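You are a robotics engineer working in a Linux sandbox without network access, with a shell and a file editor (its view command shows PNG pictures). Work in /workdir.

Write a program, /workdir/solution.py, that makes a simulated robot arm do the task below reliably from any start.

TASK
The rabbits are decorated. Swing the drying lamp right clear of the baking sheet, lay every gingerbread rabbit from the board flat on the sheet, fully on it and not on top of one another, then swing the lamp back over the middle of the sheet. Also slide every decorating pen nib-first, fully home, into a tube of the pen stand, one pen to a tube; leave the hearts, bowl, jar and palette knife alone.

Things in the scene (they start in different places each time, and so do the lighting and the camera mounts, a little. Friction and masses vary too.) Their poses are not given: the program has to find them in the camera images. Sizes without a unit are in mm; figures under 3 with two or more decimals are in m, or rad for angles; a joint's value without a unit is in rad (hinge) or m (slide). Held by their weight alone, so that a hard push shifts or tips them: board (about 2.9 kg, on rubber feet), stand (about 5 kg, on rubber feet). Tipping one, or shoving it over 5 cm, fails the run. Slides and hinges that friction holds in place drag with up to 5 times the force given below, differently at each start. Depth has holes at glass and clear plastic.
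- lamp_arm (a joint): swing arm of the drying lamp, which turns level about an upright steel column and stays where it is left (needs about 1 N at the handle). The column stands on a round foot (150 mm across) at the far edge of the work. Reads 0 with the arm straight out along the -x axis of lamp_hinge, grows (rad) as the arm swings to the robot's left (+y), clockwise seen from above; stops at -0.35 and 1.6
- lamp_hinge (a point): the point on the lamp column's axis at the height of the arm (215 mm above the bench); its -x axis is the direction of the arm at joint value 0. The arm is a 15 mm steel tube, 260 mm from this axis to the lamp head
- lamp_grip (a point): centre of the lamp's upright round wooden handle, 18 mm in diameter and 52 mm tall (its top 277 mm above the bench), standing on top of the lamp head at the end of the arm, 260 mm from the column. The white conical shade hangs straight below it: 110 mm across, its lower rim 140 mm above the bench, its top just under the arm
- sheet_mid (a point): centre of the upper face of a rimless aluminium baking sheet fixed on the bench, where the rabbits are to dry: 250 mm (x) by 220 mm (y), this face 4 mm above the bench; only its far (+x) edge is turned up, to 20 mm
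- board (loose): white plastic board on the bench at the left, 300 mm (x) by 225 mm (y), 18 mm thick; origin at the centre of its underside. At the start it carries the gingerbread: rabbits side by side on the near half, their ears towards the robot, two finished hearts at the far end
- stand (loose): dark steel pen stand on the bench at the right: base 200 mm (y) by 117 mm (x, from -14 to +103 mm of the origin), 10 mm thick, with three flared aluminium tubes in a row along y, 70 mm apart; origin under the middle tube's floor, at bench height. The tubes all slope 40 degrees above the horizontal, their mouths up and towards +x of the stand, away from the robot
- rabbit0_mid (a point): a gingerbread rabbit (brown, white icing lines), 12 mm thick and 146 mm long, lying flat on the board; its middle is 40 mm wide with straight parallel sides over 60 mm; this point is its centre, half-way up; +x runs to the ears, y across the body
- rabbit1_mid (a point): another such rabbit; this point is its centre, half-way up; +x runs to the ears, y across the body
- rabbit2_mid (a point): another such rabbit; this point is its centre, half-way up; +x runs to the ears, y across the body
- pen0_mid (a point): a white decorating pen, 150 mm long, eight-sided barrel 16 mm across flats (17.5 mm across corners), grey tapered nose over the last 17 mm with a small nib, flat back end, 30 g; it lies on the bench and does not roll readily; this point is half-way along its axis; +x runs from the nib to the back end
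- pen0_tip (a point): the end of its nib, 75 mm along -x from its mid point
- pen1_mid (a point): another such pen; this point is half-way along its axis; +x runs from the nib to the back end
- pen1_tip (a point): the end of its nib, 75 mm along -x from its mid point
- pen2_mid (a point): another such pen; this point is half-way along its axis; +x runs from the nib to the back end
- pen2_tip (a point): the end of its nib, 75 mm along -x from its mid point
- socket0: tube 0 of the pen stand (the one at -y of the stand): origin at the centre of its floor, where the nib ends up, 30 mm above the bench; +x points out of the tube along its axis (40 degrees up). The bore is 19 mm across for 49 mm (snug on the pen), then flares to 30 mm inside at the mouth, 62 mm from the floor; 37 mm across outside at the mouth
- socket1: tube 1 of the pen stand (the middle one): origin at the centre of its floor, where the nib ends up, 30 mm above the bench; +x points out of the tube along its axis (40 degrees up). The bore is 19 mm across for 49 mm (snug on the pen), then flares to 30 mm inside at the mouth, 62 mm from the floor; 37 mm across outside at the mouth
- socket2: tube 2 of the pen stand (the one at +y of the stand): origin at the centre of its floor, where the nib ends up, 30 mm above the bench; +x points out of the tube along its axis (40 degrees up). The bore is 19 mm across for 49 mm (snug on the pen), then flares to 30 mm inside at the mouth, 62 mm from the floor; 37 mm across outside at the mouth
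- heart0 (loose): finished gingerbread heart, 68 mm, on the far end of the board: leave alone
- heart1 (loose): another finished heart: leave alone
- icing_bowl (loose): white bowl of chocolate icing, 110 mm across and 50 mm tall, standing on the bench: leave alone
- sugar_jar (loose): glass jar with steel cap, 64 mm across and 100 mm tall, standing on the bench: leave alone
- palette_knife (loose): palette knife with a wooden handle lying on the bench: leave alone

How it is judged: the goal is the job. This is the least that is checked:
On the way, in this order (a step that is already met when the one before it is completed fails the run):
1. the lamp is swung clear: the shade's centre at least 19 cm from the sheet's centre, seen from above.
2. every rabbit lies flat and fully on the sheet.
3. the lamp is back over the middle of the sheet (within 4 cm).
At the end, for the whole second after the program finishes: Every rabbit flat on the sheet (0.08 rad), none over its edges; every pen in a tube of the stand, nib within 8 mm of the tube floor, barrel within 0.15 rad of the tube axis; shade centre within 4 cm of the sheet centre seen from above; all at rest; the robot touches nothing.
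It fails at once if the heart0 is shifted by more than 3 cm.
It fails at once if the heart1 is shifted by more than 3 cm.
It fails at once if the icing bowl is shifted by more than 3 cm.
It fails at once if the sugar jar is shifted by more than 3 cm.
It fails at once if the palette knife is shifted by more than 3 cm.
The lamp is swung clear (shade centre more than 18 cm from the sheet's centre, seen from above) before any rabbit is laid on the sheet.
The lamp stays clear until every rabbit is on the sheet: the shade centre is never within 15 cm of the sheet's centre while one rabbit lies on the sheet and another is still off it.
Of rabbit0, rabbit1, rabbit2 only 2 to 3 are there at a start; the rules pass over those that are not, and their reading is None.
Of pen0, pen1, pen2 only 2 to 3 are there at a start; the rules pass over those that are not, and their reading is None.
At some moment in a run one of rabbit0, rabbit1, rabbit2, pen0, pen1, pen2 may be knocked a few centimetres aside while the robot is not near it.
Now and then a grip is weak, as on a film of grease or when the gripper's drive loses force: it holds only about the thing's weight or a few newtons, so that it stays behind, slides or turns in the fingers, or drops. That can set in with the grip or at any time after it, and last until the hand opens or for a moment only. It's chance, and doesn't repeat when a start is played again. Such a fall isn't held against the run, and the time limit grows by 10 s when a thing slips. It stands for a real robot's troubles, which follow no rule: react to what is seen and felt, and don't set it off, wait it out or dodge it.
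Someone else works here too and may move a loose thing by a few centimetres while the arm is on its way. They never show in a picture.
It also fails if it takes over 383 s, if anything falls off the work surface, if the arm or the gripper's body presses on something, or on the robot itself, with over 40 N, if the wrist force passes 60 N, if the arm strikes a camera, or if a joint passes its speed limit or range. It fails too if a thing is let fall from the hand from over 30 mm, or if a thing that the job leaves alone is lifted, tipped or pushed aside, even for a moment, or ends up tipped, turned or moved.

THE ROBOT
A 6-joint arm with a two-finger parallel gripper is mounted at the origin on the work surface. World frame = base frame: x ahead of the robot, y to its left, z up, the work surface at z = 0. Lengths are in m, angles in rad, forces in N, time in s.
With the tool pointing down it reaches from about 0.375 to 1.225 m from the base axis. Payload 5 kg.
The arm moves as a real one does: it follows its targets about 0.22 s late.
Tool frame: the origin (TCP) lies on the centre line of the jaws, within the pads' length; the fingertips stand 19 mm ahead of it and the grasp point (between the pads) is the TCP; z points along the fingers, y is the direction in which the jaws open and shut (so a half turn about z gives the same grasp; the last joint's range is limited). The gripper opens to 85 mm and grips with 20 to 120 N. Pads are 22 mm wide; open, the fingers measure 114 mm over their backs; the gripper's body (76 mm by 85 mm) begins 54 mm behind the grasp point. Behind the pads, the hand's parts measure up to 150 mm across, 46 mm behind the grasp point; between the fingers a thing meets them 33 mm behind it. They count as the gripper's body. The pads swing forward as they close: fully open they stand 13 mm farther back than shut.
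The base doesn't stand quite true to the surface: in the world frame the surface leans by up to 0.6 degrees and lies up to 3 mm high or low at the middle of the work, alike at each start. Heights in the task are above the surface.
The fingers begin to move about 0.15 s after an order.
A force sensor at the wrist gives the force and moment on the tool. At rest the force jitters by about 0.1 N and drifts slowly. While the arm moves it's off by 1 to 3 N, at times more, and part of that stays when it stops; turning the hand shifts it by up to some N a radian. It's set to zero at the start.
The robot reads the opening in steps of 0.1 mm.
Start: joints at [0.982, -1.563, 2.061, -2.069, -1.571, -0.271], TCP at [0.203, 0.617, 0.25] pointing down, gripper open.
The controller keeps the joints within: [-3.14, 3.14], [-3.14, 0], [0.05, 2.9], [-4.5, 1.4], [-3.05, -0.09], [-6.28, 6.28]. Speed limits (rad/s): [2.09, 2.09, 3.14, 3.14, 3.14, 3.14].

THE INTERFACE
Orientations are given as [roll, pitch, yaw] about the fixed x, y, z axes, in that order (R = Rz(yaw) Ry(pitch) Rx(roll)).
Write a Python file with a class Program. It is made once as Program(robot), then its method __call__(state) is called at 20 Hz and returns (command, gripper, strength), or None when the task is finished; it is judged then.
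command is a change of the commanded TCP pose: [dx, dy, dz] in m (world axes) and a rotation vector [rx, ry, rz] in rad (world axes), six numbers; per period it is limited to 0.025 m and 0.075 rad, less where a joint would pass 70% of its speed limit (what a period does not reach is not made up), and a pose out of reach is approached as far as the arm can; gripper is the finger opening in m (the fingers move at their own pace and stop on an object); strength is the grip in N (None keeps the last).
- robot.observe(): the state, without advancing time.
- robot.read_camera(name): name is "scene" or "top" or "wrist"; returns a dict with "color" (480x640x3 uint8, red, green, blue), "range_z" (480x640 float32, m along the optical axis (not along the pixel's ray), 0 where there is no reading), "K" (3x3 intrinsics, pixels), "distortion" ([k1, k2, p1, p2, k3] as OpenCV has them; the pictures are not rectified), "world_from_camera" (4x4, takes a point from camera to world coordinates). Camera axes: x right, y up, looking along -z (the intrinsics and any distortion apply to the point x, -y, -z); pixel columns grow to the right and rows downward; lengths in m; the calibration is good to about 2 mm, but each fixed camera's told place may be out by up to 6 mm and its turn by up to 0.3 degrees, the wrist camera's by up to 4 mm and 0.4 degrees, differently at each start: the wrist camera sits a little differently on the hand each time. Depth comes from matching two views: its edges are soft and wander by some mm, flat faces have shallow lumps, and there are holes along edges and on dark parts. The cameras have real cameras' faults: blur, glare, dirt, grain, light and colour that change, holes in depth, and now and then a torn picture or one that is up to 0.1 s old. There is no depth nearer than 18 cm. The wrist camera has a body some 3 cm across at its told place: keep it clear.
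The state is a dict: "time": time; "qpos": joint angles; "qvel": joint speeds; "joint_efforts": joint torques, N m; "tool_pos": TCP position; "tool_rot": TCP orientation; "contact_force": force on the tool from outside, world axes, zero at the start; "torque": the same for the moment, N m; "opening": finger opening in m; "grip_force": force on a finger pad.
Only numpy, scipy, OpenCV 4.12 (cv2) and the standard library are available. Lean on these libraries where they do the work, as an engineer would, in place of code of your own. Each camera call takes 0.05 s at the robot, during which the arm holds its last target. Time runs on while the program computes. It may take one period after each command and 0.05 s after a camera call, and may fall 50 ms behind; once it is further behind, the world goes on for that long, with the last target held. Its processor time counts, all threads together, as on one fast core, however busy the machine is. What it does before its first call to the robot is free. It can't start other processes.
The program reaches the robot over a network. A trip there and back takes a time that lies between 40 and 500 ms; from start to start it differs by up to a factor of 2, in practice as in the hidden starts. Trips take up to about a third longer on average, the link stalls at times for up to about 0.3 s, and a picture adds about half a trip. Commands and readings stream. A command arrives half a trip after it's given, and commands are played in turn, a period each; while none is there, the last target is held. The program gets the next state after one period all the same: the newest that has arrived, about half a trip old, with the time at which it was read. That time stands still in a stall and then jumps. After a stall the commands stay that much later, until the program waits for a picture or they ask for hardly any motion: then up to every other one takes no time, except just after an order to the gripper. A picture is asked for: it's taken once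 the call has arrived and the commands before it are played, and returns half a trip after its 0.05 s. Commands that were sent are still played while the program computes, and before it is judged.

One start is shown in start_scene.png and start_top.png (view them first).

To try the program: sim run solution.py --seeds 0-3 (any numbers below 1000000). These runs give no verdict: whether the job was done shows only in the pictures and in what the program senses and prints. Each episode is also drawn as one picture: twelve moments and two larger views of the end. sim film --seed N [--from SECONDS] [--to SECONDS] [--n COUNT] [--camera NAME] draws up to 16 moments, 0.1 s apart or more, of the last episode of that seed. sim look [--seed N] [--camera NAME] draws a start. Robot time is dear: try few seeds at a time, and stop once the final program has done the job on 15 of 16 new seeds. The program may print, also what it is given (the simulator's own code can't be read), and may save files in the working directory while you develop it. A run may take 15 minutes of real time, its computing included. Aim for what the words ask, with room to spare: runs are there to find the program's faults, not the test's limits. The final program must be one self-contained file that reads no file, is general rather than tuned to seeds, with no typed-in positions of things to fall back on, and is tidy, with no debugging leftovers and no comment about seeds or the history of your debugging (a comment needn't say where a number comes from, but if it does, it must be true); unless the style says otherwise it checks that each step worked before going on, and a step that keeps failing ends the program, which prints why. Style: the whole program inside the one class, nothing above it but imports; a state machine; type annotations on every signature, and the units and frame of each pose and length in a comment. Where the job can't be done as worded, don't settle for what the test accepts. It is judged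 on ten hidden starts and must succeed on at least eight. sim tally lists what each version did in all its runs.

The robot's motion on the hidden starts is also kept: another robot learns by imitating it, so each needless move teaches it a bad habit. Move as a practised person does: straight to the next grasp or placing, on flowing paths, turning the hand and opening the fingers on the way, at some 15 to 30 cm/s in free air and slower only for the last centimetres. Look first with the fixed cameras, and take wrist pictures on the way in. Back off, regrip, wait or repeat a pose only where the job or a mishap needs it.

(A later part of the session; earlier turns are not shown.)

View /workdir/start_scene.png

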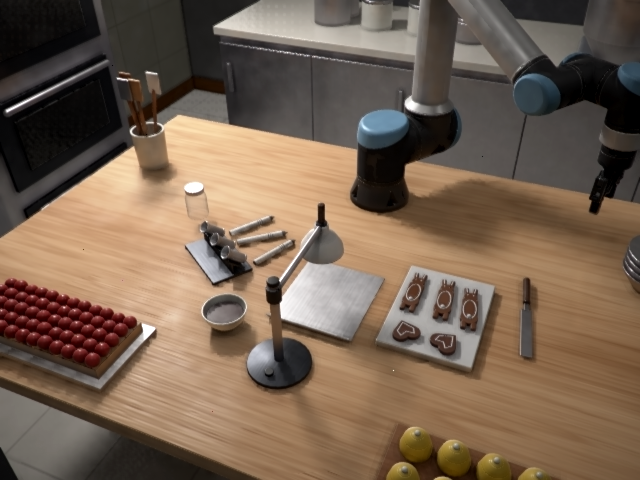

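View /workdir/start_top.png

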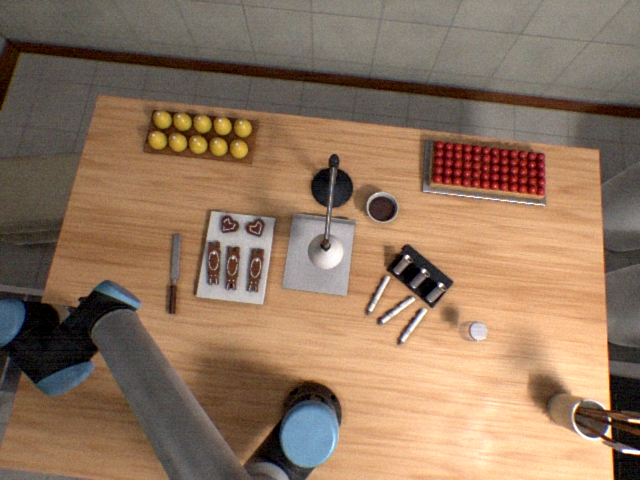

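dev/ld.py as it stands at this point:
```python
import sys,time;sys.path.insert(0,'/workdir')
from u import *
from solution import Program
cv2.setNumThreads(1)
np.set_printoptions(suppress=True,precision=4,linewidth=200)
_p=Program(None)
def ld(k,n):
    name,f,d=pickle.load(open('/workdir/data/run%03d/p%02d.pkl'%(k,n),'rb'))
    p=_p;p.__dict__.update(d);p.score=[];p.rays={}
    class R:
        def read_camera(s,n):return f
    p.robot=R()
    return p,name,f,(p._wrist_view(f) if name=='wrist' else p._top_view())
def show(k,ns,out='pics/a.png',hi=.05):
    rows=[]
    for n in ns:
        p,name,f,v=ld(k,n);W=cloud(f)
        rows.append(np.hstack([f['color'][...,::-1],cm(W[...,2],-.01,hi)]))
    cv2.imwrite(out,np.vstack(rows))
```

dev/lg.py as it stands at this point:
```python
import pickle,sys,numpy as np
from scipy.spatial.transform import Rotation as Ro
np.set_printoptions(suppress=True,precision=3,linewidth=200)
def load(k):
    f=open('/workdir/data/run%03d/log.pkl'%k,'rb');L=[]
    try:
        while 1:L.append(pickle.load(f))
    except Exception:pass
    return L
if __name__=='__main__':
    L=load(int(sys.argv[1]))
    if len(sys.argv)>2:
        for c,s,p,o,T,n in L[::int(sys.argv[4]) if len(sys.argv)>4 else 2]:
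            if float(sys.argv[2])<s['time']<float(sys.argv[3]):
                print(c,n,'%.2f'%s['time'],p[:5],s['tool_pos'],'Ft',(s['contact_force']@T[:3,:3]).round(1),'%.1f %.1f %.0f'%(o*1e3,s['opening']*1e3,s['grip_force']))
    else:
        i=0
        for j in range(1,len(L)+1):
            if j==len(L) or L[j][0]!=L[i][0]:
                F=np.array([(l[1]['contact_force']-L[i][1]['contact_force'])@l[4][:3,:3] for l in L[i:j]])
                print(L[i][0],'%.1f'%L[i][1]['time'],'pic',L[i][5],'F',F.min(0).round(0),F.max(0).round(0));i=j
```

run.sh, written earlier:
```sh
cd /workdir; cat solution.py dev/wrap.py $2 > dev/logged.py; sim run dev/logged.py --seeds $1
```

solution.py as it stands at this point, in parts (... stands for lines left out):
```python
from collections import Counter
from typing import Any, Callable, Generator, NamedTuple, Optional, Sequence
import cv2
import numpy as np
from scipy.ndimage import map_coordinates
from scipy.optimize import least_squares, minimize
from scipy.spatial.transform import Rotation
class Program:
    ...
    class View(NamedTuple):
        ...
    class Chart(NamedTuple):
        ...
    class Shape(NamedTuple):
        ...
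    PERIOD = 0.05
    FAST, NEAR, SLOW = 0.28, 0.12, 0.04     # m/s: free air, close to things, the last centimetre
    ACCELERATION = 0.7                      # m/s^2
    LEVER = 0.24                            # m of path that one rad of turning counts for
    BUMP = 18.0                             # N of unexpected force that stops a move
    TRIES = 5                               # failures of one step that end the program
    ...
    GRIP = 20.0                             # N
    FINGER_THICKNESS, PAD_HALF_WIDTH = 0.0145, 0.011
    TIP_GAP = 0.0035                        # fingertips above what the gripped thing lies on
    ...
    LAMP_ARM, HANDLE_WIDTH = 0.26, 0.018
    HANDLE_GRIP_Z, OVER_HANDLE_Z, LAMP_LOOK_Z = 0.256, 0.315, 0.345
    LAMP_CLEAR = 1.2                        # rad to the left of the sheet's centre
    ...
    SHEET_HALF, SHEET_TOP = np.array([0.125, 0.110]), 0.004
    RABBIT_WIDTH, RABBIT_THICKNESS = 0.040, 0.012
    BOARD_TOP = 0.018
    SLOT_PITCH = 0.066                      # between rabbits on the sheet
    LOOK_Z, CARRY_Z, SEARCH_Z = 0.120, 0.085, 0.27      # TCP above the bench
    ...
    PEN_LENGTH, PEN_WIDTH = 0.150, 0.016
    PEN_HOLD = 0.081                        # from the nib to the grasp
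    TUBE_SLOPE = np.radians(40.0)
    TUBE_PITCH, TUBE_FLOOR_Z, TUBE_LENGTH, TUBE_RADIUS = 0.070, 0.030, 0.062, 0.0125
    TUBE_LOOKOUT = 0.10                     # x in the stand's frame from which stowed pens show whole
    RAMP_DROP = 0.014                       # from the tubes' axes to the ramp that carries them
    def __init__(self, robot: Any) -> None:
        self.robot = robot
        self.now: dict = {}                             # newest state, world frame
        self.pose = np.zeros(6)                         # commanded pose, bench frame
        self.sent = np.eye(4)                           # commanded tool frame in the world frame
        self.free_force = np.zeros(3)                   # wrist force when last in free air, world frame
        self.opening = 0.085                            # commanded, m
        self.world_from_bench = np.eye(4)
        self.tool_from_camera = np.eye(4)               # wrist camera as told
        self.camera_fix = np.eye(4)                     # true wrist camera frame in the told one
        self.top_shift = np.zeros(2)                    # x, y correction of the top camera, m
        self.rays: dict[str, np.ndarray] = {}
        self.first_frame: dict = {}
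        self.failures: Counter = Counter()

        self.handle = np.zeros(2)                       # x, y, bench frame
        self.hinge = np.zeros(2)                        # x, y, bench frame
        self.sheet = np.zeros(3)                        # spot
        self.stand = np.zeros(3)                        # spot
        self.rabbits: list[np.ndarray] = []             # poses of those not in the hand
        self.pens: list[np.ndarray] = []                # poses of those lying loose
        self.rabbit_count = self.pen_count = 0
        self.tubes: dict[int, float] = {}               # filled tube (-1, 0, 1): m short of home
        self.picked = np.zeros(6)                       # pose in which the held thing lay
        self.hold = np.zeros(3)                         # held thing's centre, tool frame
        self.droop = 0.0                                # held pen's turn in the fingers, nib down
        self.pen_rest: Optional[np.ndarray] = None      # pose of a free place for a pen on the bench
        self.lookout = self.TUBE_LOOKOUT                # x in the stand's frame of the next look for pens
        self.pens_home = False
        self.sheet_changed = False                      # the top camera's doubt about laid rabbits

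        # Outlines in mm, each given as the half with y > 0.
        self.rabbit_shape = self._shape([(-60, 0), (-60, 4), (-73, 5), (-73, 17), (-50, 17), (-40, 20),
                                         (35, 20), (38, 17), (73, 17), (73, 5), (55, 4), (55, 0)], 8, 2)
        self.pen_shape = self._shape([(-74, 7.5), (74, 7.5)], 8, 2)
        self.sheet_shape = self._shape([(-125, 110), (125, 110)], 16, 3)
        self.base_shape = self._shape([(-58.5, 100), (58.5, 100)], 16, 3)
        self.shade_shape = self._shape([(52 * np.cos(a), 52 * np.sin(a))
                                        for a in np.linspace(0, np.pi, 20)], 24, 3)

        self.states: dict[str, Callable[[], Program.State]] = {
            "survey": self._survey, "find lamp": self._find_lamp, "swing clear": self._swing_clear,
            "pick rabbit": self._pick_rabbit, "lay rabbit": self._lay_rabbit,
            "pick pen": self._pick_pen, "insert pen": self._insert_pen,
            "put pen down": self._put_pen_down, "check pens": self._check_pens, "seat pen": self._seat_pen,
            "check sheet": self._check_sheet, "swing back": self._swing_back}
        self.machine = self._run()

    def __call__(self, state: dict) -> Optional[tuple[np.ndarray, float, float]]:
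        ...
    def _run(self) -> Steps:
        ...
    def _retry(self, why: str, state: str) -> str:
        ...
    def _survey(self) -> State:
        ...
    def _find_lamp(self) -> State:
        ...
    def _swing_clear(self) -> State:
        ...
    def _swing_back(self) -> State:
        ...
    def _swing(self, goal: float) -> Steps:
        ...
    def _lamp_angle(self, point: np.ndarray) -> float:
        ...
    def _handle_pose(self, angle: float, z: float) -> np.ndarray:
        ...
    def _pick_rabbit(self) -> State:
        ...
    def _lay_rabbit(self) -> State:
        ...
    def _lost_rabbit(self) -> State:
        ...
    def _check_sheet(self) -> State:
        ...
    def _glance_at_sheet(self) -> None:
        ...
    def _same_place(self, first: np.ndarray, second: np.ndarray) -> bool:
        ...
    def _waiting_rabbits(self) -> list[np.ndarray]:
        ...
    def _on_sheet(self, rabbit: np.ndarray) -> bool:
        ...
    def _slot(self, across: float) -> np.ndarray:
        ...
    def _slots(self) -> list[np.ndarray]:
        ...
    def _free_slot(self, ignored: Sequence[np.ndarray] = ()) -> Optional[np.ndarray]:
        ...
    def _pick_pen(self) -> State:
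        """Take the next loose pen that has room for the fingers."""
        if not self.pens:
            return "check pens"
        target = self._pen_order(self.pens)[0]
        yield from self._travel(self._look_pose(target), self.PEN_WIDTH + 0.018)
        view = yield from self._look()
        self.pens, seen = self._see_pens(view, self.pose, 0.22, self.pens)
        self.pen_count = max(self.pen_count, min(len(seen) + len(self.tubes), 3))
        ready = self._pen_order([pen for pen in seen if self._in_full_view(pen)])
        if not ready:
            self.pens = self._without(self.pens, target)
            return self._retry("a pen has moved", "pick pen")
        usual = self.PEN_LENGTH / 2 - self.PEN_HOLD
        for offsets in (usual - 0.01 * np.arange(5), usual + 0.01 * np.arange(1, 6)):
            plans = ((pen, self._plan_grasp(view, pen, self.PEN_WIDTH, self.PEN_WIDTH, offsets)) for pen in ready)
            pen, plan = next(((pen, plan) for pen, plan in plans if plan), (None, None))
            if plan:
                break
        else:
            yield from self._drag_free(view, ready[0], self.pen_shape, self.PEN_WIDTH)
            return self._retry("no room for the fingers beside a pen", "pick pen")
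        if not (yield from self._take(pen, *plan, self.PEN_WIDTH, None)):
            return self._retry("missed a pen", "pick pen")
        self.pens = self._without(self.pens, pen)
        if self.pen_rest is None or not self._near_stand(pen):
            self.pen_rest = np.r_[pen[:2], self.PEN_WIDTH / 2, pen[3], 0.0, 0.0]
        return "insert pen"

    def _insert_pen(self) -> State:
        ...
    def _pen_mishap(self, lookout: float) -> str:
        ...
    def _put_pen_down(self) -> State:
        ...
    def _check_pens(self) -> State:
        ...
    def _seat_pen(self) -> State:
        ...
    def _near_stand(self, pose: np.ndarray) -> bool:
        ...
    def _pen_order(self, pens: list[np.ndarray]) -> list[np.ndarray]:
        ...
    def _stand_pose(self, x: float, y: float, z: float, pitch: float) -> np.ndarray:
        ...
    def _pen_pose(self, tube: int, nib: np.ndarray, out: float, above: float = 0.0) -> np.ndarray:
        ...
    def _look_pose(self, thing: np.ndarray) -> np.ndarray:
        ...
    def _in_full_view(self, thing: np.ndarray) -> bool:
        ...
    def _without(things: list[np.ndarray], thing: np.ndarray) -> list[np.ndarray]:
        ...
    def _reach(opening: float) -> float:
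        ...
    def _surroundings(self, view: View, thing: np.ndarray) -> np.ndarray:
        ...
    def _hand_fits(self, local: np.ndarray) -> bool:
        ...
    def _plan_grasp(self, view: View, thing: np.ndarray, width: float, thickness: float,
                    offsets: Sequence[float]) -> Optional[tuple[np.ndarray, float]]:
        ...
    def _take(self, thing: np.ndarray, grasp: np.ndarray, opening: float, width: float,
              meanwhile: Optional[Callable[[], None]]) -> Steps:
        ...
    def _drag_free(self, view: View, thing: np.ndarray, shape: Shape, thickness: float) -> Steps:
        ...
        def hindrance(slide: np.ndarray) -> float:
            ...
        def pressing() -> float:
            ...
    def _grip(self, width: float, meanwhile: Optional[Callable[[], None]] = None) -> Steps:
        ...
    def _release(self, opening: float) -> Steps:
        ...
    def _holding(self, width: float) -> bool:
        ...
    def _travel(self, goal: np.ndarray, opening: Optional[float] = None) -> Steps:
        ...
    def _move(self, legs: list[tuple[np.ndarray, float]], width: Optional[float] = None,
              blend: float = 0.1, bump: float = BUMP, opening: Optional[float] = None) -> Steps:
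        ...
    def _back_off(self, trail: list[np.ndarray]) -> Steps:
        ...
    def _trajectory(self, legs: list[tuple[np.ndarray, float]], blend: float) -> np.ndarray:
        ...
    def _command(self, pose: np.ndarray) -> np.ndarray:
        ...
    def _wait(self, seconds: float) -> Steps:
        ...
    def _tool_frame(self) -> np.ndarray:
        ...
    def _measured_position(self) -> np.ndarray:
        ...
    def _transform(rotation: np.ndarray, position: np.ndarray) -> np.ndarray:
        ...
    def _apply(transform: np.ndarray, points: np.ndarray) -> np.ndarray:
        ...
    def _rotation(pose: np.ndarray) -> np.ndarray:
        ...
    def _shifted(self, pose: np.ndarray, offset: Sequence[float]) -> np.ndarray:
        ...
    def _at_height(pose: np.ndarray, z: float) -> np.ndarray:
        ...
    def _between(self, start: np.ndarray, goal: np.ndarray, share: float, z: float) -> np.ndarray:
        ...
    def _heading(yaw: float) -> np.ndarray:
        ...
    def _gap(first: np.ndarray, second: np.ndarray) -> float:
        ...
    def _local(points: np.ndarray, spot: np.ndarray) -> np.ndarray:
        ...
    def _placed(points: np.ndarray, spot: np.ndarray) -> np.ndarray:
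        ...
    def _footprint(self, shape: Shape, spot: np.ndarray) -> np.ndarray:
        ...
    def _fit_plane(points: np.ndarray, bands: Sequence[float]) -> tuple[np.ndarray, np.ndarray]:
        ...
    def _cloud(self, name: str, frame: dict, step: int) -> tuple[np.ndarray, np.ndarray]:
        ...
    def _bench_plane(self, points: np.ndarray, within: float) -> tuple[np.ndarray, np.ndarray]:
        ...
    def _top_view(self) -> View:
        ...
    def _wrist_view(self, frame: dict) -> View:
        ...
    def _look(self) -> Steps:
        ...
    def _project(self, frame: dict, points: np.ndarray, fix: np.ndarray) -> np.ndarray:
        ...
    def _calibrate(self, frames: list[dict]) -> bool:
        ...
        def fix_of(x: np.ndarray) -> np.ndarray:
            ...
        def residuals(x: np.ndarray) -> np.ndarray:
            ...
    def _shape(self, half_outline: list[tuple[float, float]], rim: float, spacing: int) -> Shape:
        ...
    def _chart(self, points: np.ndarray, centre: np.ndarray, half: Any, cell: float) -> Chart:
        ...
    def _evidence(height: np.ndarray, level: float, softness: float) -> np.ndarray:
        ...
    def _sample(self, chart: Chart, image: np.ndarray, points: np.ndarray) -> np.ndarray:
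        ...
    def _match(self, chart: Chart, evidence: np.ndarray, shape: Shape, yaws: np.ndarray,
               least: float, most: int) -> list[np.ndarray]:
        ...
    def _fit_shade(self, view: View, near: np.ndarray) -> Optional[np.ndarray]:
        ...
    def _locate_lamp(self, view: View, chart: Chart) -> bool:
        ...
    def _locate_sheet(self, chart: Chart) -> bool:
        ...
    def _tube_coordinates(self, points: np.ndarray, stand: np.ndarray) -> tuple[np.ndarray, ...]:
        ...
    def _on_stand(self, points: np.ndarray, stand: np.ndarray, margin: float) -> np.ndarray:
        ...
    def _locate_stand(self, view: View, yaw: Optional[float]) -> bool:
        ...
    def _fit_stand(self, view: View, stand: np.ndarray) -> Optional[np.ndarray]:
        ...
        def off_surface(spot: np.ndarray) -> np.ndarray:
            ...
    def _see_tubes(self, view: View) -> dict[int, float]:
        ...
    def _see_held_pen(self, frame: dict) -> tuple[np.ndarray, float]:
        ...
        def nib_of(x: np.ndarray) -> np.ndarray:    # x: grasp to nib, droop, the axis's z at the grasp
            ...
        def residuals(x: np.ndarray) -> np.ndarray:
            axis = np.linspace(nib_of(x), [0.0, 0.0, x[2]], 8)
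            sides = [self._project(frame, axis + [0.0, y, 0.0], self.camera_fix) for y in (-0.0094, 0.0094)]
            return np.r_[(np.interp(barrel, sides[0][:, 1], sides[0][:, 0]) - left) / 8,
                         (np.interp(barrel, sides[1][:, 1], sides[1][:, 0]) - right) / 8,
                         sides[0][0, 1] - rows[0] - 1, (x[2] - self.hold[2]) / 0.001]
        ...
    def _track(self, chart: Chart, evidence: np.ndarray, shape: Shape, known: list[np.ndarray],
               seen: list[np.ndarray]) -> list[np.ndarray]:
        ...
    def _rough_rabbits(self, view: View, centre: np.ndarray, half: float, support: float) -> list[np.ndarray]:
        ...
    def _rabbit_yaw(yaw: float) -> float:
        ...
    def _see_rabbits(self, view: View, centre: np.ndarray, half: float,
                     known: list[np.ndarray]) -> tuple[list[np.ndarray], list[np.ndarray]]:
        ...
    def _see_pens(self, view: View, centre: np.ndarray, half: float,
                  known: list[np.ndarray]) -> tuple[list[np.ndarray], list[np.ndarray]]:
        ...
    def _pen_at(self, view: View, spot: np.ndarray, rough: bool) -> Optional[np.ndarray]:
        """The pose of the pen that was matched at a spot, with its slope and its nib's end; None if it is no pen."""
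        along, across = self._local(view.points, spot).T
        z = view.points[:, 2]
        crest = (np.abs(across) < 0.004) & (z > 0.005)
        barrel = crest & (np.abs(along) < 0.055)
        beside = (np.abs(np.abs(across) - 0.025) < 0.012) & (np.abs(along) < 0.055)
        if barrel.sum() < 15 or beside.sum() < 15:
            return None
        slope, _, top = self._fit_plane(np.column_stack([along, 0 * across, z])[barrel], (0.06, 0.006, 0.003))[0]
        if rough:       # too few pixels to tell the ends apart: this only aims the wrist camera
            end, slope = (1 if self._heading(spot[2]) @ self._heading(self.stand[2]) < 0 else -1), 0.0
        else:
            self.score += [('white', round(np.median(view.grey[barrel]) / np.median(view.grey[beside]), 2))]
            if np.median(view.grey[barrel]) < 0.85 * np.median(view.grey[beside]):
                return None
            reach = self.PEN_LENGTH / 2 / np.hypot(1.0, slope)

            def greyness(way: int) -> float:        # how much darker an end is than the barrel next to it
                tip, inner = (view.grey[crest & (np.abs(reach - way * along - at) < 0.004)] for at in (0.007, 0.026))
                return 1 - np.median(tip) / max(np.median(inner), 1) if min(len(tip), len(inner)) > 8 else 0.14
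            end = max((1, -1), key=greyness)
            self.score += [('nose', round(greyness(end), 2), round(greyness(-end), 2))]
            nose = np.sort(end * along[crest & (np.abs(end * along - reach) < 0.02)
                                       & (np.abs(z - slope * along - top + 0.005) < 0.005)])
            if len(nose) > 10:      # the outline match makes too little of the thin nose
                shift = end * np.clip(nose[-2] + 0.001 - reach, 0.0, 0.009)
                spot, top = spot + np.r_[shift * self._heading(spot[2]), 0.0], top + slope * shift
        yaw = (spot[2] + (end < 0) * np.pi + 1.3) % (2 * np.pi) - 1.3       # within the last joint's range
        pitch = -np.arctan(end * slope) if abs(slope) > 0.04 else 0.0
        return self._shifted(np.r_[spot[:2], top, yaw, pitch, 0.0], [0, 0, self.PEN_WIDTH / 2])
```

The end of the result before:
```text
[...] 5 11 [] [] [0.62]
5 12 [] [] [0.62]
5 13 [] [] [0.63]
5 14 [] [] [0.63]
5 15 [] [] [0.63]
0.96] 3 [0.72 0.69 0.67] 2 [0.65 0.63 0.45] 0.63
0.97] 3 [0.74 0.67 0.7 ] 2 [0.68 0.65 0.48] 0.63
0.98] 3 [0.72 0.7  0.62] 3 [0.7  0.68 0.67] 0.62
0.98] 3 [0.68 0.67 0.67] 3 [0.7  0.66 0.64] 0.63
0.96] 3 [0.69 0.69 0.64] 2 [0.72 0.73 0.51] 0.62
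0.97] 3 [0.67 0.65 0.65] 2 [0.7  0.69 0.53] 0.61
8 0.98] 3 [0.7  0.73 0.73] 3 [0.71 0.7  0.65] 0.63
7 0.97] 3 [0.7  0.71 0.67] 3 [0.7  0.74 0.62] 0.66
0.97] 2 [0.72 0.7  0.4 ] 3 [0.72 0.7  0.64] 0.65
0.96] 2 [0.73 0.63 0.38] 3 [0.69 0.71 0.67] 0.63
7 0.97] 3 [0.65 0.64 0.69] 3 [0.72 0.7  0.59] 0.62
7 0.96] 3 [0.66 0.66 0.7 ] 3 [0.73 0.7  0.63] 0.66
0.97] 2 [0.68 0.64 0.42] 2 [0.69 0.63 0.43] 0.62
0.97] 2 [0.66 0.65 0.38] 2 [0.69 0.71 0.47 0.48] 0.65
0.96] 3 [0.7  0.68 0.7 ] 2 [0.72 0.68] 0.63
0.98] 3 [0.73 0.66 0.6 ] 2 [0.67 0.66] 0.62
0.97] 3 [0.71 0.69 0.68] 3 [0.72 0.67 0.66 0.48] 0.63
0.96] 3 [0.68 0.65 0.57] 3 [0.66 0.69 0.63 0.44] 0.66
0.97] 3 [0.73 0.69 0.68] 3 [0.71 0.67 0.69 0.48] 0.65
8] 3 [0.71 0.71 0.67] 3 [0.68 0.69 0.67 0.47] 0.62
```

```bash
cd /workdir; python3 - <<'E'
s=open('solution.py').read()
i=s.index("            def greyness(way");j=s.index("        yaw = (spot[2] + (end < 0)")
s=s[:i]+'''            ridge = crest & (np.abs(along) < reach + 0.012) & (np.abs(z - slope * along - top + 0.003) < 0.005)
            if ridge.sum() < 15:
                return None
            extent = {way: np.sort(way * along[ridge])[-2] for way in (1, -1)}

            def greyness(way: int) -> float:        # how much darker an end is than the barrel next to it
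                tip, inner = (view.grey[ridge & (np.abs(extent[way] - way * along - at) < 0.004)]
                              for at in (0.010, 0.027))
                return 1 - np.median(tip) / max(np.median(inner), 1) if min(len(tip), len(inner)) > 5 else 0.0
            grey = {way: greyness(way) for way in (1, -1)}
            end = max(grey, key=grey.get)
            if grey[end] < 0.12 and sum(extent.values()) < 2 * reach - 0.008:       # the nose is out of sight
                end = min(extent, key=extent.get)
            self.score += [('nose', round(grey[end], 2), round(grey[-end], 2), round(extent[end], 3), round(extent[-end], 3))]
            shift = end * (extent[end] + 0.001 - reach if grey[end] > 0.12 else reach - extent[-end])
            spot, top = spot + np.r_[shift * self._heading(spot[2]), 0.0], top + slope * shift
'''+s[j:]
s=s.replace("reach = self.PEN_LENGTH / 2 / np.hypot(1.0, slope)\n\n","reach = self.PEN_LENGTH / 2 / np.hypot(1.0, slope)\n")
s=s.replace("(-0.0094, 0.0094)","(-0.010, 0.010)")
open('solution.py','w').write(s)
E
cat > dev/t3.py <<'E'
import sys,glob;sys.path.insert(0,'dev')
from ld import *
for k in map(int,sys.argv[1:]):
  for n in range(3,len(glob.glob('data/run%03d/p*'%k))):
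    p,name,f,v=ld(k,n)
    if name=='wrist' and p.cur in('pick pen','check pens'):
        print(k,n,np.array(p._see_pens(v,p.pose,.22,[])[1])[...,:4].ravel(),[x if type(x)!=tuple else (*map(float,x[1:]),) for x in p.score if type(x)==tuple],np.array([x for x in p.score if type(x)!=tuple]))
    if p.cur=='insert pen':p._see_held_pen(f)
E
python3 dev/t3.py 0 1 2 3 5;  bash dev/run.sh 3-6
```

```text
0 11 [ 0.3547 -0.2464  0.0083  2.6288] [(1.26,), (0.37, 0.02, 0.072, 0.042)] [0.62 0.5 ]
1 11 [ 0.3987 -0.1805  0.0083  2.3395  0.3546 -0.2468  0.0081  2.6181] [(1.35,), (0.4, 0.02, 0.08, 0.072), (1.27,), (0.39, -0.01, 0.075, 0.042)] [0.86 0.63]
held [ 0.0869 -0.0121  0.0152] [0.081  0.     0.0151]
1 13 [ 0.3104 -0.2999  0.0083  2.6092  0.3567 -0.2462  0.0083  2.6388] [(1.28,), (0.39, 0.03, 0.08, 0.068), (1.28,), (0.39, 0.04, 0.079, 0.073)] [0.81 0.82]
2 9 [ 0.3273 -0.3138  0.009   2.4084  0.3659 -0.2536  0.0089  2.5642] [(1.31,), (0.47, 0.06, 0.08, 0.073), (1.4,), (0.49, 0.03, 0.078, 0.071)] [0.82 0.85]
held [ 0.082  -0.007   0.0151] [0.081  0.     0.0151]
2 11 [ 0.3279 -0.3132  0.0091  2.4072] [(1.31,), (0.48, 0.03, 0.079, 0.071)] [0.86]
held [ 0.0807 -0.0149  0.0152] [ 0.081  -0.      0.0151]
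held [ 0.0807 -0.0132  0.0153] [ 0.081  -0.      0.0151]
2 14 [] [] []
3 9 [ 0.3988 -0.1807  0.0085  2.3405  0.355  -0.2466  0.0083  2.6269] [(1.37,), (0.38, 0.02, 0.078, 0.074), (1.28,), (0.38, 0.02, 0.077, 0.042)] [0.86 0.64]
held [ 0.0806 -0.0075  0.0153] [0.081  0.     0.0151]
3 11 [ 0.3103 -0.2997  0.0086  2.6174  0.3563 -0.2459  0.0086  2.633 ] [(1.26,), (0.38, 0.08, 0.08, 0.072), (1.28,), (0.41, 0.11, 0.08, 0.071)] [0.83 0.82]
held [ 0.0811 -0.0098  0.0154] [0.081  0.     0.0151]
held [ 0.0814 -0.0038  0.0151] [0.081  0.     0.0151]
held [ 0.0814 -0.0027  0.0151] [0.081  0.     0.0151]
held [ 0.0811 -0.0102  0.0151] [0.081  0.     0.0151]
held [ 0.0811 -0.0073  0.0153] [0.081  0.     0.0151]
5 10 [ 0.3941 -0.126   0.0076 -0.5236  0.3607 -0.2383  0.0075  2.7036] [(1.28,), (-0.02, 0.07, 0.07, 0.071), (1.29,), (0.46, 0.0, 0.08, 0.075)] [0.81 0.63 0.43]
5 11 [] [] [0.62]
5 12 [] [] [0.62]
5 13 [] [] [0.63]
5 14 [] [] [0.63]
5 15 [] [] [0.63]
seed 3: ran (70.01 s, 0.64 s of it while the program computed)
  peaks (forces smoothed over 0.04 s; joint_speed as a share of its limit): {'wrist_N': 20.4, 'joint_speed': 0.51}; upsets: ['pen2 knocked at 39.8 s']
  printed:
    /workdir/data/run008
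    13.8 s: a rabbit slipped from the fingers
    held [0.0804 0.0203 0.0153] [ 0.081  -0.      0.0151]
    held [0.0836 0.0254 0.0152] [0.081  0.     0.0151]
    held [0.0815 0.0426 0.0153] [0.081  0.     0.0151]
    done at 68.5 s
seed 4: ran (60.84 s, 0.52 s of it while the program computed)
  peaks (forces smoothed over 0.04 s; joint_speed as a share of its limit): {'wrist_N': 20.01, 'joint_speed': 0.52}
  printed:
    /workdir/data/run006
    held [ 0.0805 -0.02    0.0151] [ 0.081  -0.      0.0151]
    held [ 0.081  -0.0248  0.0151] [0.081  0.     0.0151]
    held [0.0818 0.0717 0.0156] [ 0.081  -0.      0.0151]
    done at 59.3 s
seed 5: ran (66.41 s, 0.62 s of it while the program computed)
  peaks (forces smoothed over 0.04 s; joint_speed as a share of its limit): {'wrist_N': 19.41, 'joint_speed': 0.48}; upsets: ['pen2 knocked at 58.5 s']
  printed:
    /workdir/data/run009
    held [0.081  0.0175 0.0151] [0.081  0.     0.0151]
    held [0.081  0.0067 0.0151] [ 0.081  -0.      0.0151]
    held [ 0.0815 -0.0061  0.0154] [ 0.081  -0.      0.0151]
    done at 64.9 s
seed 6: ran (51.39 s, 0.46 s of it while the program computed)
  peaks (forces smoothed over 0.04 s; joint_speed as a share of its limit): {'wrist_N': 19.88, 'joint_speed': 0.52}; upsets: ['rabbit0 knocked at 23.3 s']
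  printed:
    /workdir/data/run007
    held [0.0813 0.0175 0.0151] [0.081  0.     0.0151]
    held [0.0821 0.0161 0.0152] [ 0.081  -0.      0.0151]
    done at 49.9 s
seed 3 drawn, picture: /workdir/pics/film_23_3.png
seed 4 drawn, picture: /workdir/pics/film_23_4.png
seed 5 drawn, picture: /workdir/pics/film_23_5.png
seed 6 drawn, picture: /workdir/pics/film_23_6.png
4 run
```

View /workdir/pics/film_23_3.png

View /workdir/pics/film_23_6.png

```bash
cd /workdir; for k in 6 7 8 9; do python3 dev/lg.py $k; echo; done; python3 dev/lg.py 8 12.6 18 2; python3 dev/t3.py 6 7 8 9 | grep -v held
```

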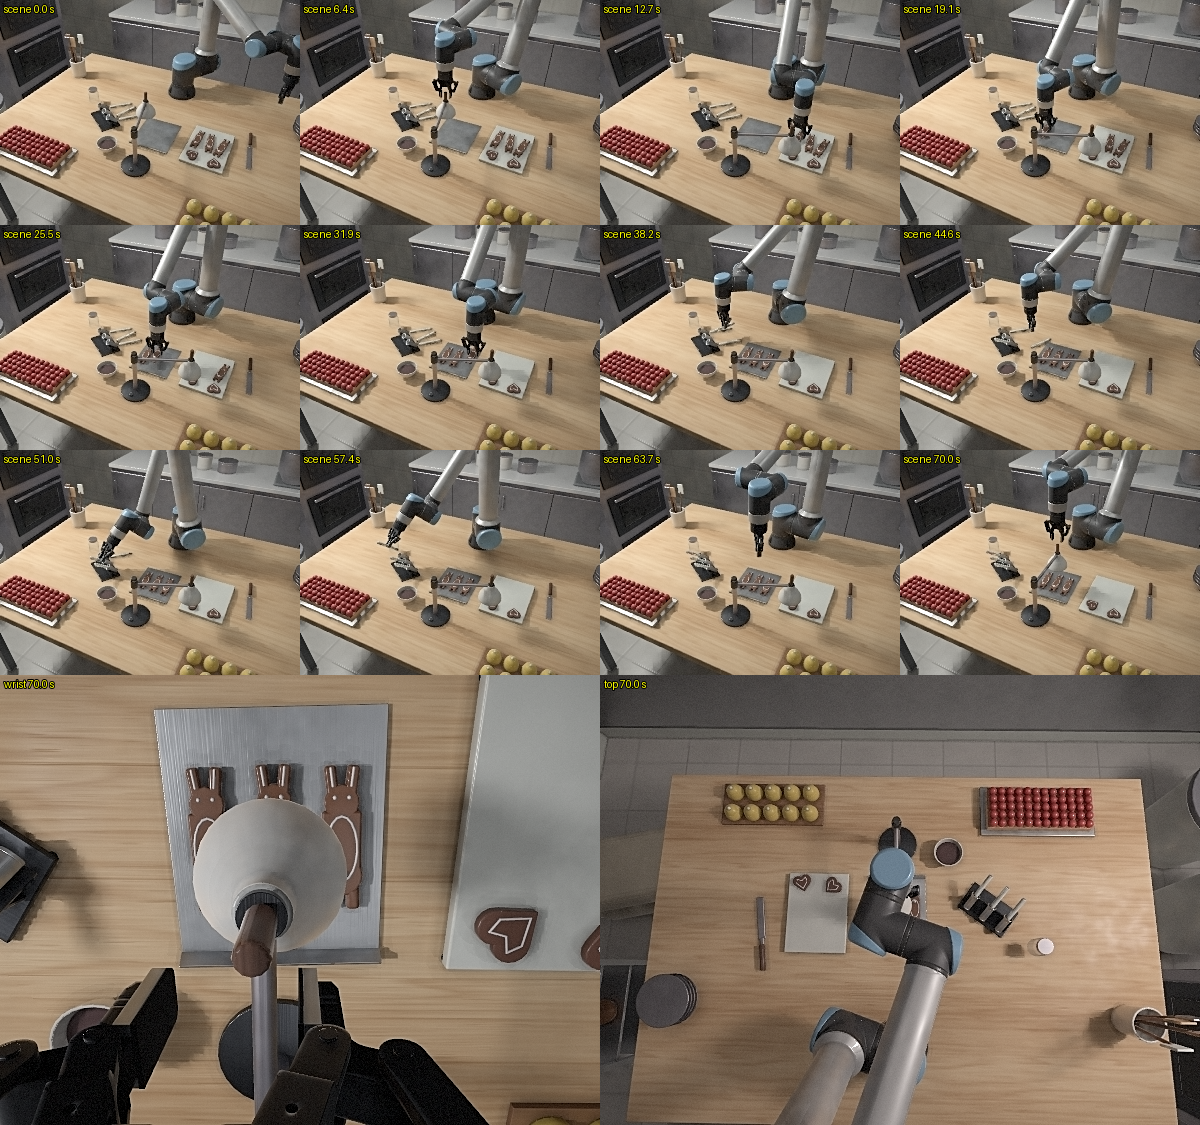

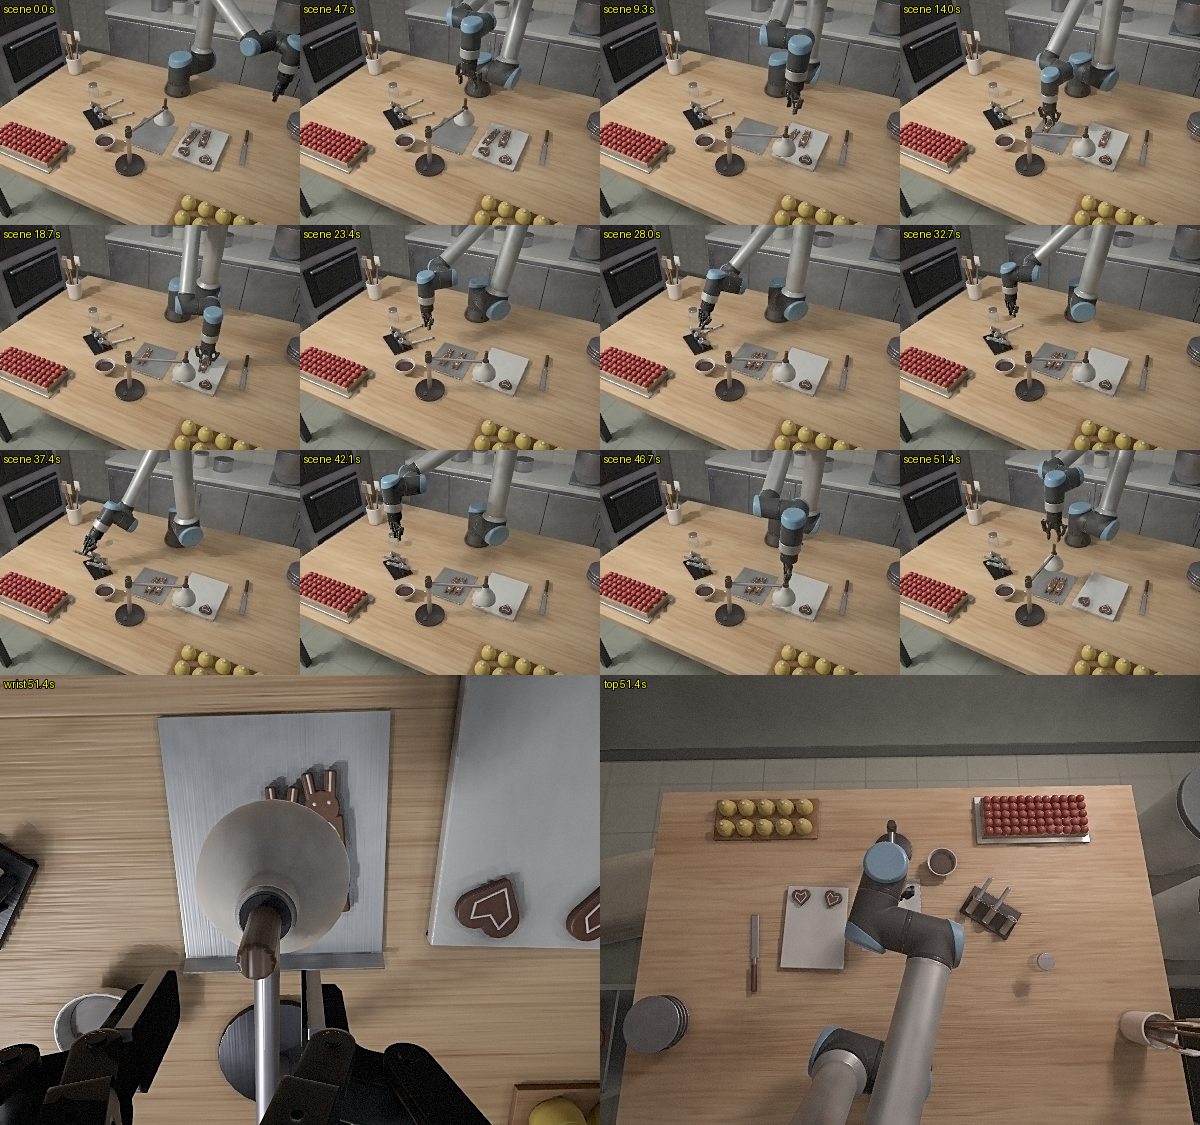

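```text
find lamp 0.0 pic 2 F [-6. -2. -2.] [1. 3. 3.]
swing clear 4.4 pic 3 F [-3. -6. -2.] [2. 1. 3.]
pick rabbit 8.3 pic 4 F [ -4.  -1. -13.] [2. 4. 2.]
lay rabbit 13.1 pic 5 F [-5. -2. -8.] [ 1.  4. 19.]
pick rabbit 15.9 pic 5 F [ -2.  -2. -13.] [2. 3. 2.]
lay rabbit 20.1 pic 7 F [-5. -0. -8.] [ 2.  3. 15.]
pick pen 22.9 pic 7 F [ -2.  -5. -19.] [6. 2. 3.]
insert pen 27.4 pic 8 F [-8. -4. -4.] [10.  1. 18.]
pick pen 32.4 pic 9 F [ -3.  -2. -18.] [3. 2. 2.]
insert pen 36.0 pic 10 F [-6. -2. -3.] [ 9.  2. 17.]
pick pen 40.9 pic 11 F [ -5.  -2. -16.] [2. 2. 3.]
insert pen 44.6 pic 12 F [-8. -3. -4.] [ 8.  1. 15.]
check pens 49.5 pic 13 F [-2. -2. -1.] [3. 1. 1.]
swing back 51.1 pic 15 F [-2. -5. -3.] [4. 3. 3.]

find lamp 0.0 pic 2 F [-0. -4. -2.] [5. 0. 3.]
swing clear 4.1 pic 3 F [-3. -6. -5.] [4. 2. 3.]
pick rabbit 7.5 pic 4 F [ -1.   0. -16.] [5. 6. 0.]
lay rabbit 12.1 pic 5 F [-6. -2. -2.] [ 1.  3. 19.]
pick rabbit 14.7 pic 5 F [ -2.  -3. -19.] [5. 1. 3.]
lay rabbit 18.7 pic 7 F [-6. -0. -3.] [ 1.  3. 18.]
pick pen 21.3 pic 7 F [ -1.  -1. -15.] [5. 4. 2.]
insert pen 25.5 pic 8 F [-5. -3. -3.] [ 9.  0. 19.]
pick pen 30.2 pic 9 F [ -2.  -3. -16.] [5. 1. 2.]
insert pen 34.0 pic 10 F [-4. -2. -3.] [ 9.  1. 19.]
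check pens 38.9 pic 11 F [-1. -1. -4.] [3. 1. 2.]
check sheet 40.4 pic 13 F [-1. -2. -2.] [3. 2. 3.]
swing back 43.2 pic 14 F [-3. -3. -4.] [ 2. 10.  2.]

find lamp 0.0 pic 2 F [-2. -2. -2.] [4. 2. 3.]
swing clear 4.7 pic 3 F [-2. -7. -2.] [6. 2. 3.]
pick rabbit 8.7 pic 4 F [ -1.   0. -14.] [3. 5. 2.]
lay rabbit 13.2 pic 5 F [-4. -0. -2.] [ 0.  1. 17.]
pick rabbit 13.8 pic 5 F [ -1.  -2. -14.] [4. 2. 2.]
lay rabbit 16.7 pic 6 F [-6. -2. -3.] [ 1.  3. 19.]
pick rabbit 19.4 pic 6 F [ -2.  -3. -15.] [3. 3. 2.]
lay rabbit 23.4 pic 8 F [-5. -1. -2.] [ 1.  3. 18.]
pick rabbit 26.1 pic 8 F [ -3.  -2. -14.] [3. 2. 3.]
lay rabbit 30.0 pic 10 F [-5. -2. -2.] [ 0.  3. 17.]
pick pen 32.7 pic 10 F [ -2.  -2. -13.] [3. 4. 2.]
insert pen 37.3 pic 11 F [-4. -2. -3.] [ 9.  1. 17.]
pick pen 42.1 pic 12 F [ -2.  -2. -15.] [4. 2. 2.]
insert pen 46.0 pic 13 F [-4. -1. -3.] [ 9.  2. 20.]
pick pen 51.0 pic 14 F [ -2.  -2. -14.] [4. 2. 2.]
insert pen 54.5 pic 15 F [-4. -3. -3.] [10.  0. 18.]
check pens 59.1 pic 16 F [-1. -1. -1.] [3. 1. 2.]
swing back 60.8 pic 18 F [-2. -4. -6.] [8. 8. 2.]

find lamp 0.0 pic 2 F [-1. -5. -4.] [4. 1. 2.]
swing clear 4.7 pic 3 F [-1. -9. -2.] [4. 1. 5.]
pick rabbit 8.8 pic 4 F [ -1.  -0. -19.] [6. 4. 1.]
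lay rabbit 13.3 pic 5 F [-5. -1. -3.] [ 1.  3. 17.]
pick rabbit 16.0 pic 5 F [ -3.  -2. -14.] [2. 1. 2.]
lay rabbit 19.9 pic 7 F [-8. -0. -2.] [ 1.  4. 18.]
pick rabbit 22.5 pic 7 F [ -1.  -3. -12.] [4. 2. 2.]
lay rabbit 26.5 pic 9 F [-5. -1. -2.] [ 1.  4. 15.]
pick pen 29.1 pic 9 F [ -1.  -1. -18.] [7. 4. 2.]
insert pen 33.2 pic 10 F [-4. -3. -3.] [12.  0. 18.]
pick pen 38.1 pic 11 F [ -5.  -3. -14.] [1. 2. 2.]
insert pen 42.2 pic 12 F [-4. -3. -4.] [12.  1. 17.]
pick pen 47.0 pic 13 F [ -4.  -1. -16.] [2. 2. 2.]
insert pen 50.5 pic 14 F [-5. -3. -3.] [11.  1. 17.]
check pens 55.3 pic 15 F [-3. -1. -4.] [2. 2. 1.]
swing back 56.9 pic 17 F [-3. -3. -4.] [4. 7. 2.]

pick rabbit 5 12.66 [0.441 0.253 0.039 3.048 0.   ] [0.441 0.253 0.06 ] Ft [ 2.2 -0.5  0. ] 0.0 52.0 0
pick rabbit 5 12.77 [0.441 0.253 0.039 3.048 0.   ] [0.441 0.253 0.05 ] Ft [ 1.9 -0.8  0.8] 0.0 52.0 0
pick rabbit 5 12.87 [0.441 0.253 0.039 3.048 0.   ] [0.441 0.253 0.044] Ft [ 2.2 -0.6  0.7] 0.0 52.0 0
pick rabbit 5 12.96 [0.441 0.253 0.039 3.048 0.   ] [0.441 0.253 0.042] Ft [ 1.5 -0.4  0.3] 0.0 52.0 0
pick rabbit 5 13.07 [0.441 0.253 0.039 3.048 0.   ] [0.441 0.253 0.04 ] Ft [  4.2  -1.  -12. ] 0.0 39.3 21
lay rabbit 5 13.16 [0.441 0.253 0.04  3.048 0.   ] [0.441 0.253 0.04 ] Ft [  5.6  -1.5 -15.7] 0.0 39.3 21
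lay rabbit 5 13.27 [0.441 0.253 0.047 3.048 0.   ] [0.441 0.253 0.04 ] Ft [ 1.9 -0.5 -1.6] 0.0 39.3 21
lay rabbit 5 13.36 [0.441 0.253 0.06  3.048 0.   ] [0.441 0.253 0.04 ] Ft [ 2.1 -0.5 -0.3] 0.0 39.9 2
lay rabbit 5 13.46 [0.441 0.25  0.076 3.05  0.   ] [0.441 0.253 0.04 ] Ft [ 1.7 -0.4  0.1] 0.0 39.9 2
lay rabbit 5 13.55 [0.443 0.237 0.085 3.055 0.   ] [0.441 0.253 0.04 ] Ft [ 2.3 -0.6  1.1] 0.0 39.9 2
lay rabbit 5 13.65 [0.445 0.22  0.085 3.062 0.   ] [0.441 0.253 0.043] Ft [ 1.4 -0.4  1.5] 0.0 39.9 1
lay rabbit 5 13.76 [0.448 0.196 0.085 3.072 0.   ] [0.441 0.253 0.052] Ft [ 2.8 -1.6 -0.3] 0.0 34.6 0
pick rabbit 5 13.87 [0.448 0.196 0.088 3.072 0.   ] [0.441 0.251 0.065] Ft [ 3.1 -1.  -0.1] 0.0 17.4 0
pick rabbit 5 13.97 [0.448 0.196 0.099 3.072 0.   ] [0.443 0.243 0.076] Ft [3.  0.5 0. ] 0.0 1.5 0
pick rabbit 5 14.06 [0.448 0.196 0.115 3.072 0.   ] [0.444 0.232 0.081] Ft [ 5.3  0.8 -1.4] 0.0 0.0 0
pick rabbit 5 14.16 [0.448 0.2   0.133 3.072 0.   ] [0.447 0.215 0.084] Ft [ 3.2 -1.5 -0.5] 0.0 0.0 0
pick rabbit 5 14.27 [0.446 0.215 0.141 3.072 0.   ] [0.448 0.203 0.086] Ft [ 2.7 -0.8  0.9] 52.0 0.0 0
pick rabbit 5 14.36 [0.443 0.232 0.139 3.072 0.   ] [0.448 0.199 0.092] Ft [ 2. -1.  1.] 52.0 0.0 0
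pick rabbit 5 14.46 [0.442 0.245 0.136 3.072 0.   ] [0.449 0.197 0.103] Ft [1.9 0.2 0.5] 52.0 0.0 0
pick rabbit 5 14.57 [0.441 0.252 0.135 3.072 0.   ] [0.449 0.198 0.119] Ft [ 1.4 -2.6 -0.4] 52.0 0.0 0
pick rabbit 5 14.67 [0.441 0.253 0.135 3.072 0.   ] [0.448 0.207 0.131] Ft [ 1.4 -2.1 -0.7] 52.0 10.8 0
pick rabbit 6 14.76 [0.441 0.253 0.134 3.071 0.   ] [0.447 0.218 0.136] Ft [ 2.1  1.  -1. ] 52.0 24.5 0
pick rabbit 6 15.28 [0.441 0.253 0.128 3.066 0.   ] [0.442 0.252 0.135] Ft [ 2.2 -0.8  0.2] 52.0 52.0 0
pick rabbit 6 15.38 [0.441 0.253 0.115 3.057 0.   ] [0.442 0.252 0.135] Ft [ 1.8 -0.6 -0. ] 52.0 52.0 0
pick rabbit 6 15.47 [0.441 0.253 0.097 3.045 0.   ] [0.442 0.252 0.135] Ft [ 2.1 -0.6 -0.1] 52.0 52.0 0
pick rabbit 6 15.58 [0.441 0.253 0.078 3.04  0.   ] [0.442 0.252 0.133] Ft [ 2.2 -0.2 -0. ] 52.0 52.0 0
pick rabbit 6 15.68 [0.441 0.253 0.062 3.04  0.   ] [0.442 0.252 0.129] Ft [ 1.4 -0.3 -0.5] 52.0 52.0 0
pick rabbit 6 15.78 [0.441 0.253 0.05  3.04  0.   ] [0.442 0.252 0.118] Ft [ 1.7 -0.6 -0. ] 52.0 52.0 0
pick rabbit 6 15.88 [0.441 0.253 0.044 3.04  0.   ] [0.442 0.252 0.103] Ft [ 1.7 -1.   0.5] 52.0 52.0 0
pick rabbit 6 15.98 [0.441 0.253 0.04  3.04  0.   ] [0.442 0.253 0.086] Ft [ 0.5 -2.4  0.9] 52.0 52.0 0
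pick rabbit 6 16.08 [0.441 0.253 0.04  3.04  0.   ] [0.442 0.253 0.07 ] Ft [ 3.  -0.1  2.6] 52.0 52.0 0
pick rabbit 6 16.18 [0.441 0.253 0.04  3.04  0.   ] [0.442 0.253 0.059] Ft [ 1.4 -1.4  1.6] 0.0 52.0 0
pick rabbit 6 16.28 [0.441 0.253 0.04  3.04  0.   ] [0.441 0.253 0.049] Ft [ 1.6 -0.9 -0.2] 0.0 52.0 0
pick rabbit 6 16.38 [0.441 0.253 0.04  3.04  0.   ] [0.441 0.253 0.044] Ft [ 2.1 -0.7  0.2] 0.0 52.0 0
pick rabbit 6 16.48 [0.441 0.253 0.04  3.04  0.   ] [0.441 0.253 0.041] Ft [ 2.1 -0.6  0.3] 0.0 51.5 0
pick rabbit 6 16.57 [0.441 0.253 0.04  3.04  0.   ] [0.441 0.253 0.04 ] Ft [  4.   -1.2 -12.1] 0.0 39.3 21
lay rabbit 6 16.67 [0.441 0.253 0.04  3.04  0.   ] [0.442 0.253 0.04 ] Ft [  5.5  -1.5 -15.6] 0.0 39.3 21
lay rabbit 6 16.78 [0.441 0.253 0.047 3.04  0.   ] [0.442 0.253 0.04 ] Ft [  5.8  -1.6 -17.2] 0.0 39.3 22
lay rabbit 6 16.88 [0.441 0.253 0.06  3.04  0.   ] [0.442 0.253 0.04 ] Ft [  6.2  -1.9 -17.7] 0.0 39.3 22
lay rabbit 6 16.98 [0.441 0.25  0.076 3.042 0.   ] [0.442 0.253 0.04 ] Ft [  5.5  -1.7 -16.4] 0.0 39.3 22
lay rabbit 6 17.08 [0.443 0.237 0.085 3.047 0.   ] [0.441 0.253 0.041] Ft [2.1 0.1 0.9] 0.0 39.3 20
lay rabbit 6 17.18 [0.445 0.219 0.085 3.055 0.   ] [0.441 0.253 0.045] Ft [1.7 0.2 2.4] 0.0 39.3 20
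lay rabbit 6 17.27 [0.448 0.196 0.085 3.065 0.   ] [0.441 0.252 0.055] Ft [ 1.4 -1.3  2.9] 0.0 39.3 20
lay rabbit 6 17.38 [0.452 0.169 0.085 3.077 0.   ] [0.442 0.25  0.067] Ft [ 1.1 -0.7  0.5] 0.0 39.3 20
lay rabbit 6 17.47 [0.456 0.142 0.085 3.089 0.   ] [0.443 0.242 0.076] Ft [ 1.5 -0.1  0.6] 0.0 39.3 20
lay rabbit 6 17.58 [0.459 0.115 0.085 3.101 0.   ] [0.446 0.226 0.082] Ft [2.8 0.9 0.7] 0.0 39.3 20
lay rabbit 6 17.68 [0.463 0.088 0.085 3.112 0.   ] [0.448 0.205 0.084] Ft [ 0.4 -0.1 -0.9] 0.0 39.3 20
lay rabbit 6 17.77 [0.466 0.061 0.085 3.124 0.   ] [0.451 0.184 0.084] Ft [0.3 1.5 0.1] 0.0 39.3 20
lay rabbit 6 17.87 [0.47  0.034 0.085 3.136 0.   ] [0.455 0.16  0.084] Ft [4.  2.2 0.8] 0.0 39.3 20
lay rabbit 6 17.98 [0.474 0.007 0.085 3.148 0.   ] [0.459 0.129 0.084] Ft [ 1.3 -0.9  0.9] 0.0 39.3 20
6 7 [ 0.3614 -0.2455  0.0093  2.2451  0.4127 -0.187   0.0094  2.4845] [(1.37,), (0.56, 0.02, 0.081, 0.075), (1.4,), (0.53, 0.04, 0.079, 0.075)] [0.86 0.88 0.46]
6 9 [ 0.4119 -0.1861  0.0095  2.485 ] [(1.38,), (0.53, 0.02, 0.08, 0.071)] [0.84 0.49]
6 11 [ 0.3261 -0.3012  0.0096  2.7657] [(1.38,), (0.52, 0.04, 0.08, 0.071)] [0.82]
6 13 [] [] []
7 7 [ 0.4236 -0.1989  0.0075  2.3952] [(1.29,), (0.51, -0.03, 0.079, 0.072)] [0.83 0.47]
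7 9 [ 0.3405 -0.3147  0.0077  2.6534] [(1.25,), (0.48, 0.11, 0.079, 0.073)] [0.83]
7 11 [] [] []
8 10 [ 0.4057 -0.1842  0.0076  2.3112  0.3603 -0.2381  0.0075  2.6891] [(1.28,), (0.51, 0.03, 0.081, 0.071), (1.3,), (0.49, -0.02, 0.081, 0.031)] [0.82 0.64 0.46]
8 12 [ 0.387  -0.1214  0.0076  2.6144  0.3139 -0.2962  0.0076  2.2818] [(1.29,), (-0.04, -0.01, 0.058, 0.07), (1.29,), (0.09, -0.05, 0.049, 0.06)] [0.74 0.57]
8 14 [ 0.3199 -0.3009  0.0077  2.2794] [(1.27,), (0.5, 0.02, 0.079, 0.073)] [0.81]
8 16 [] [] []
9 9 [ 0.4054 -0.1929  0.0083  2.4679  0.3719 -0.2662  0.0082  2.5125] [(1.36,), (0.48, 0.02, 0.08, 0.074), (1.36,), (0.42, 0.03, 0.078, 0.032)] [0.83 0.59 0.44]
9 11 [ 0.3741 -0.2661  0.0083  2.517   0.3362 -0.3265  0.0082  2.8142] [(1.35,), (0.44, 0.02, 0.08, 0.072), (1.32,), (0.29, 0.02, 0.078, 0.043)] [0.84 0.69]
9 13 [ 0.3741 -0.2662  0.0084  2.5192] [(1.38,), (0.44, 0.04, 0.079, 0.073)] [0.82]
9 15 [] [] []
```

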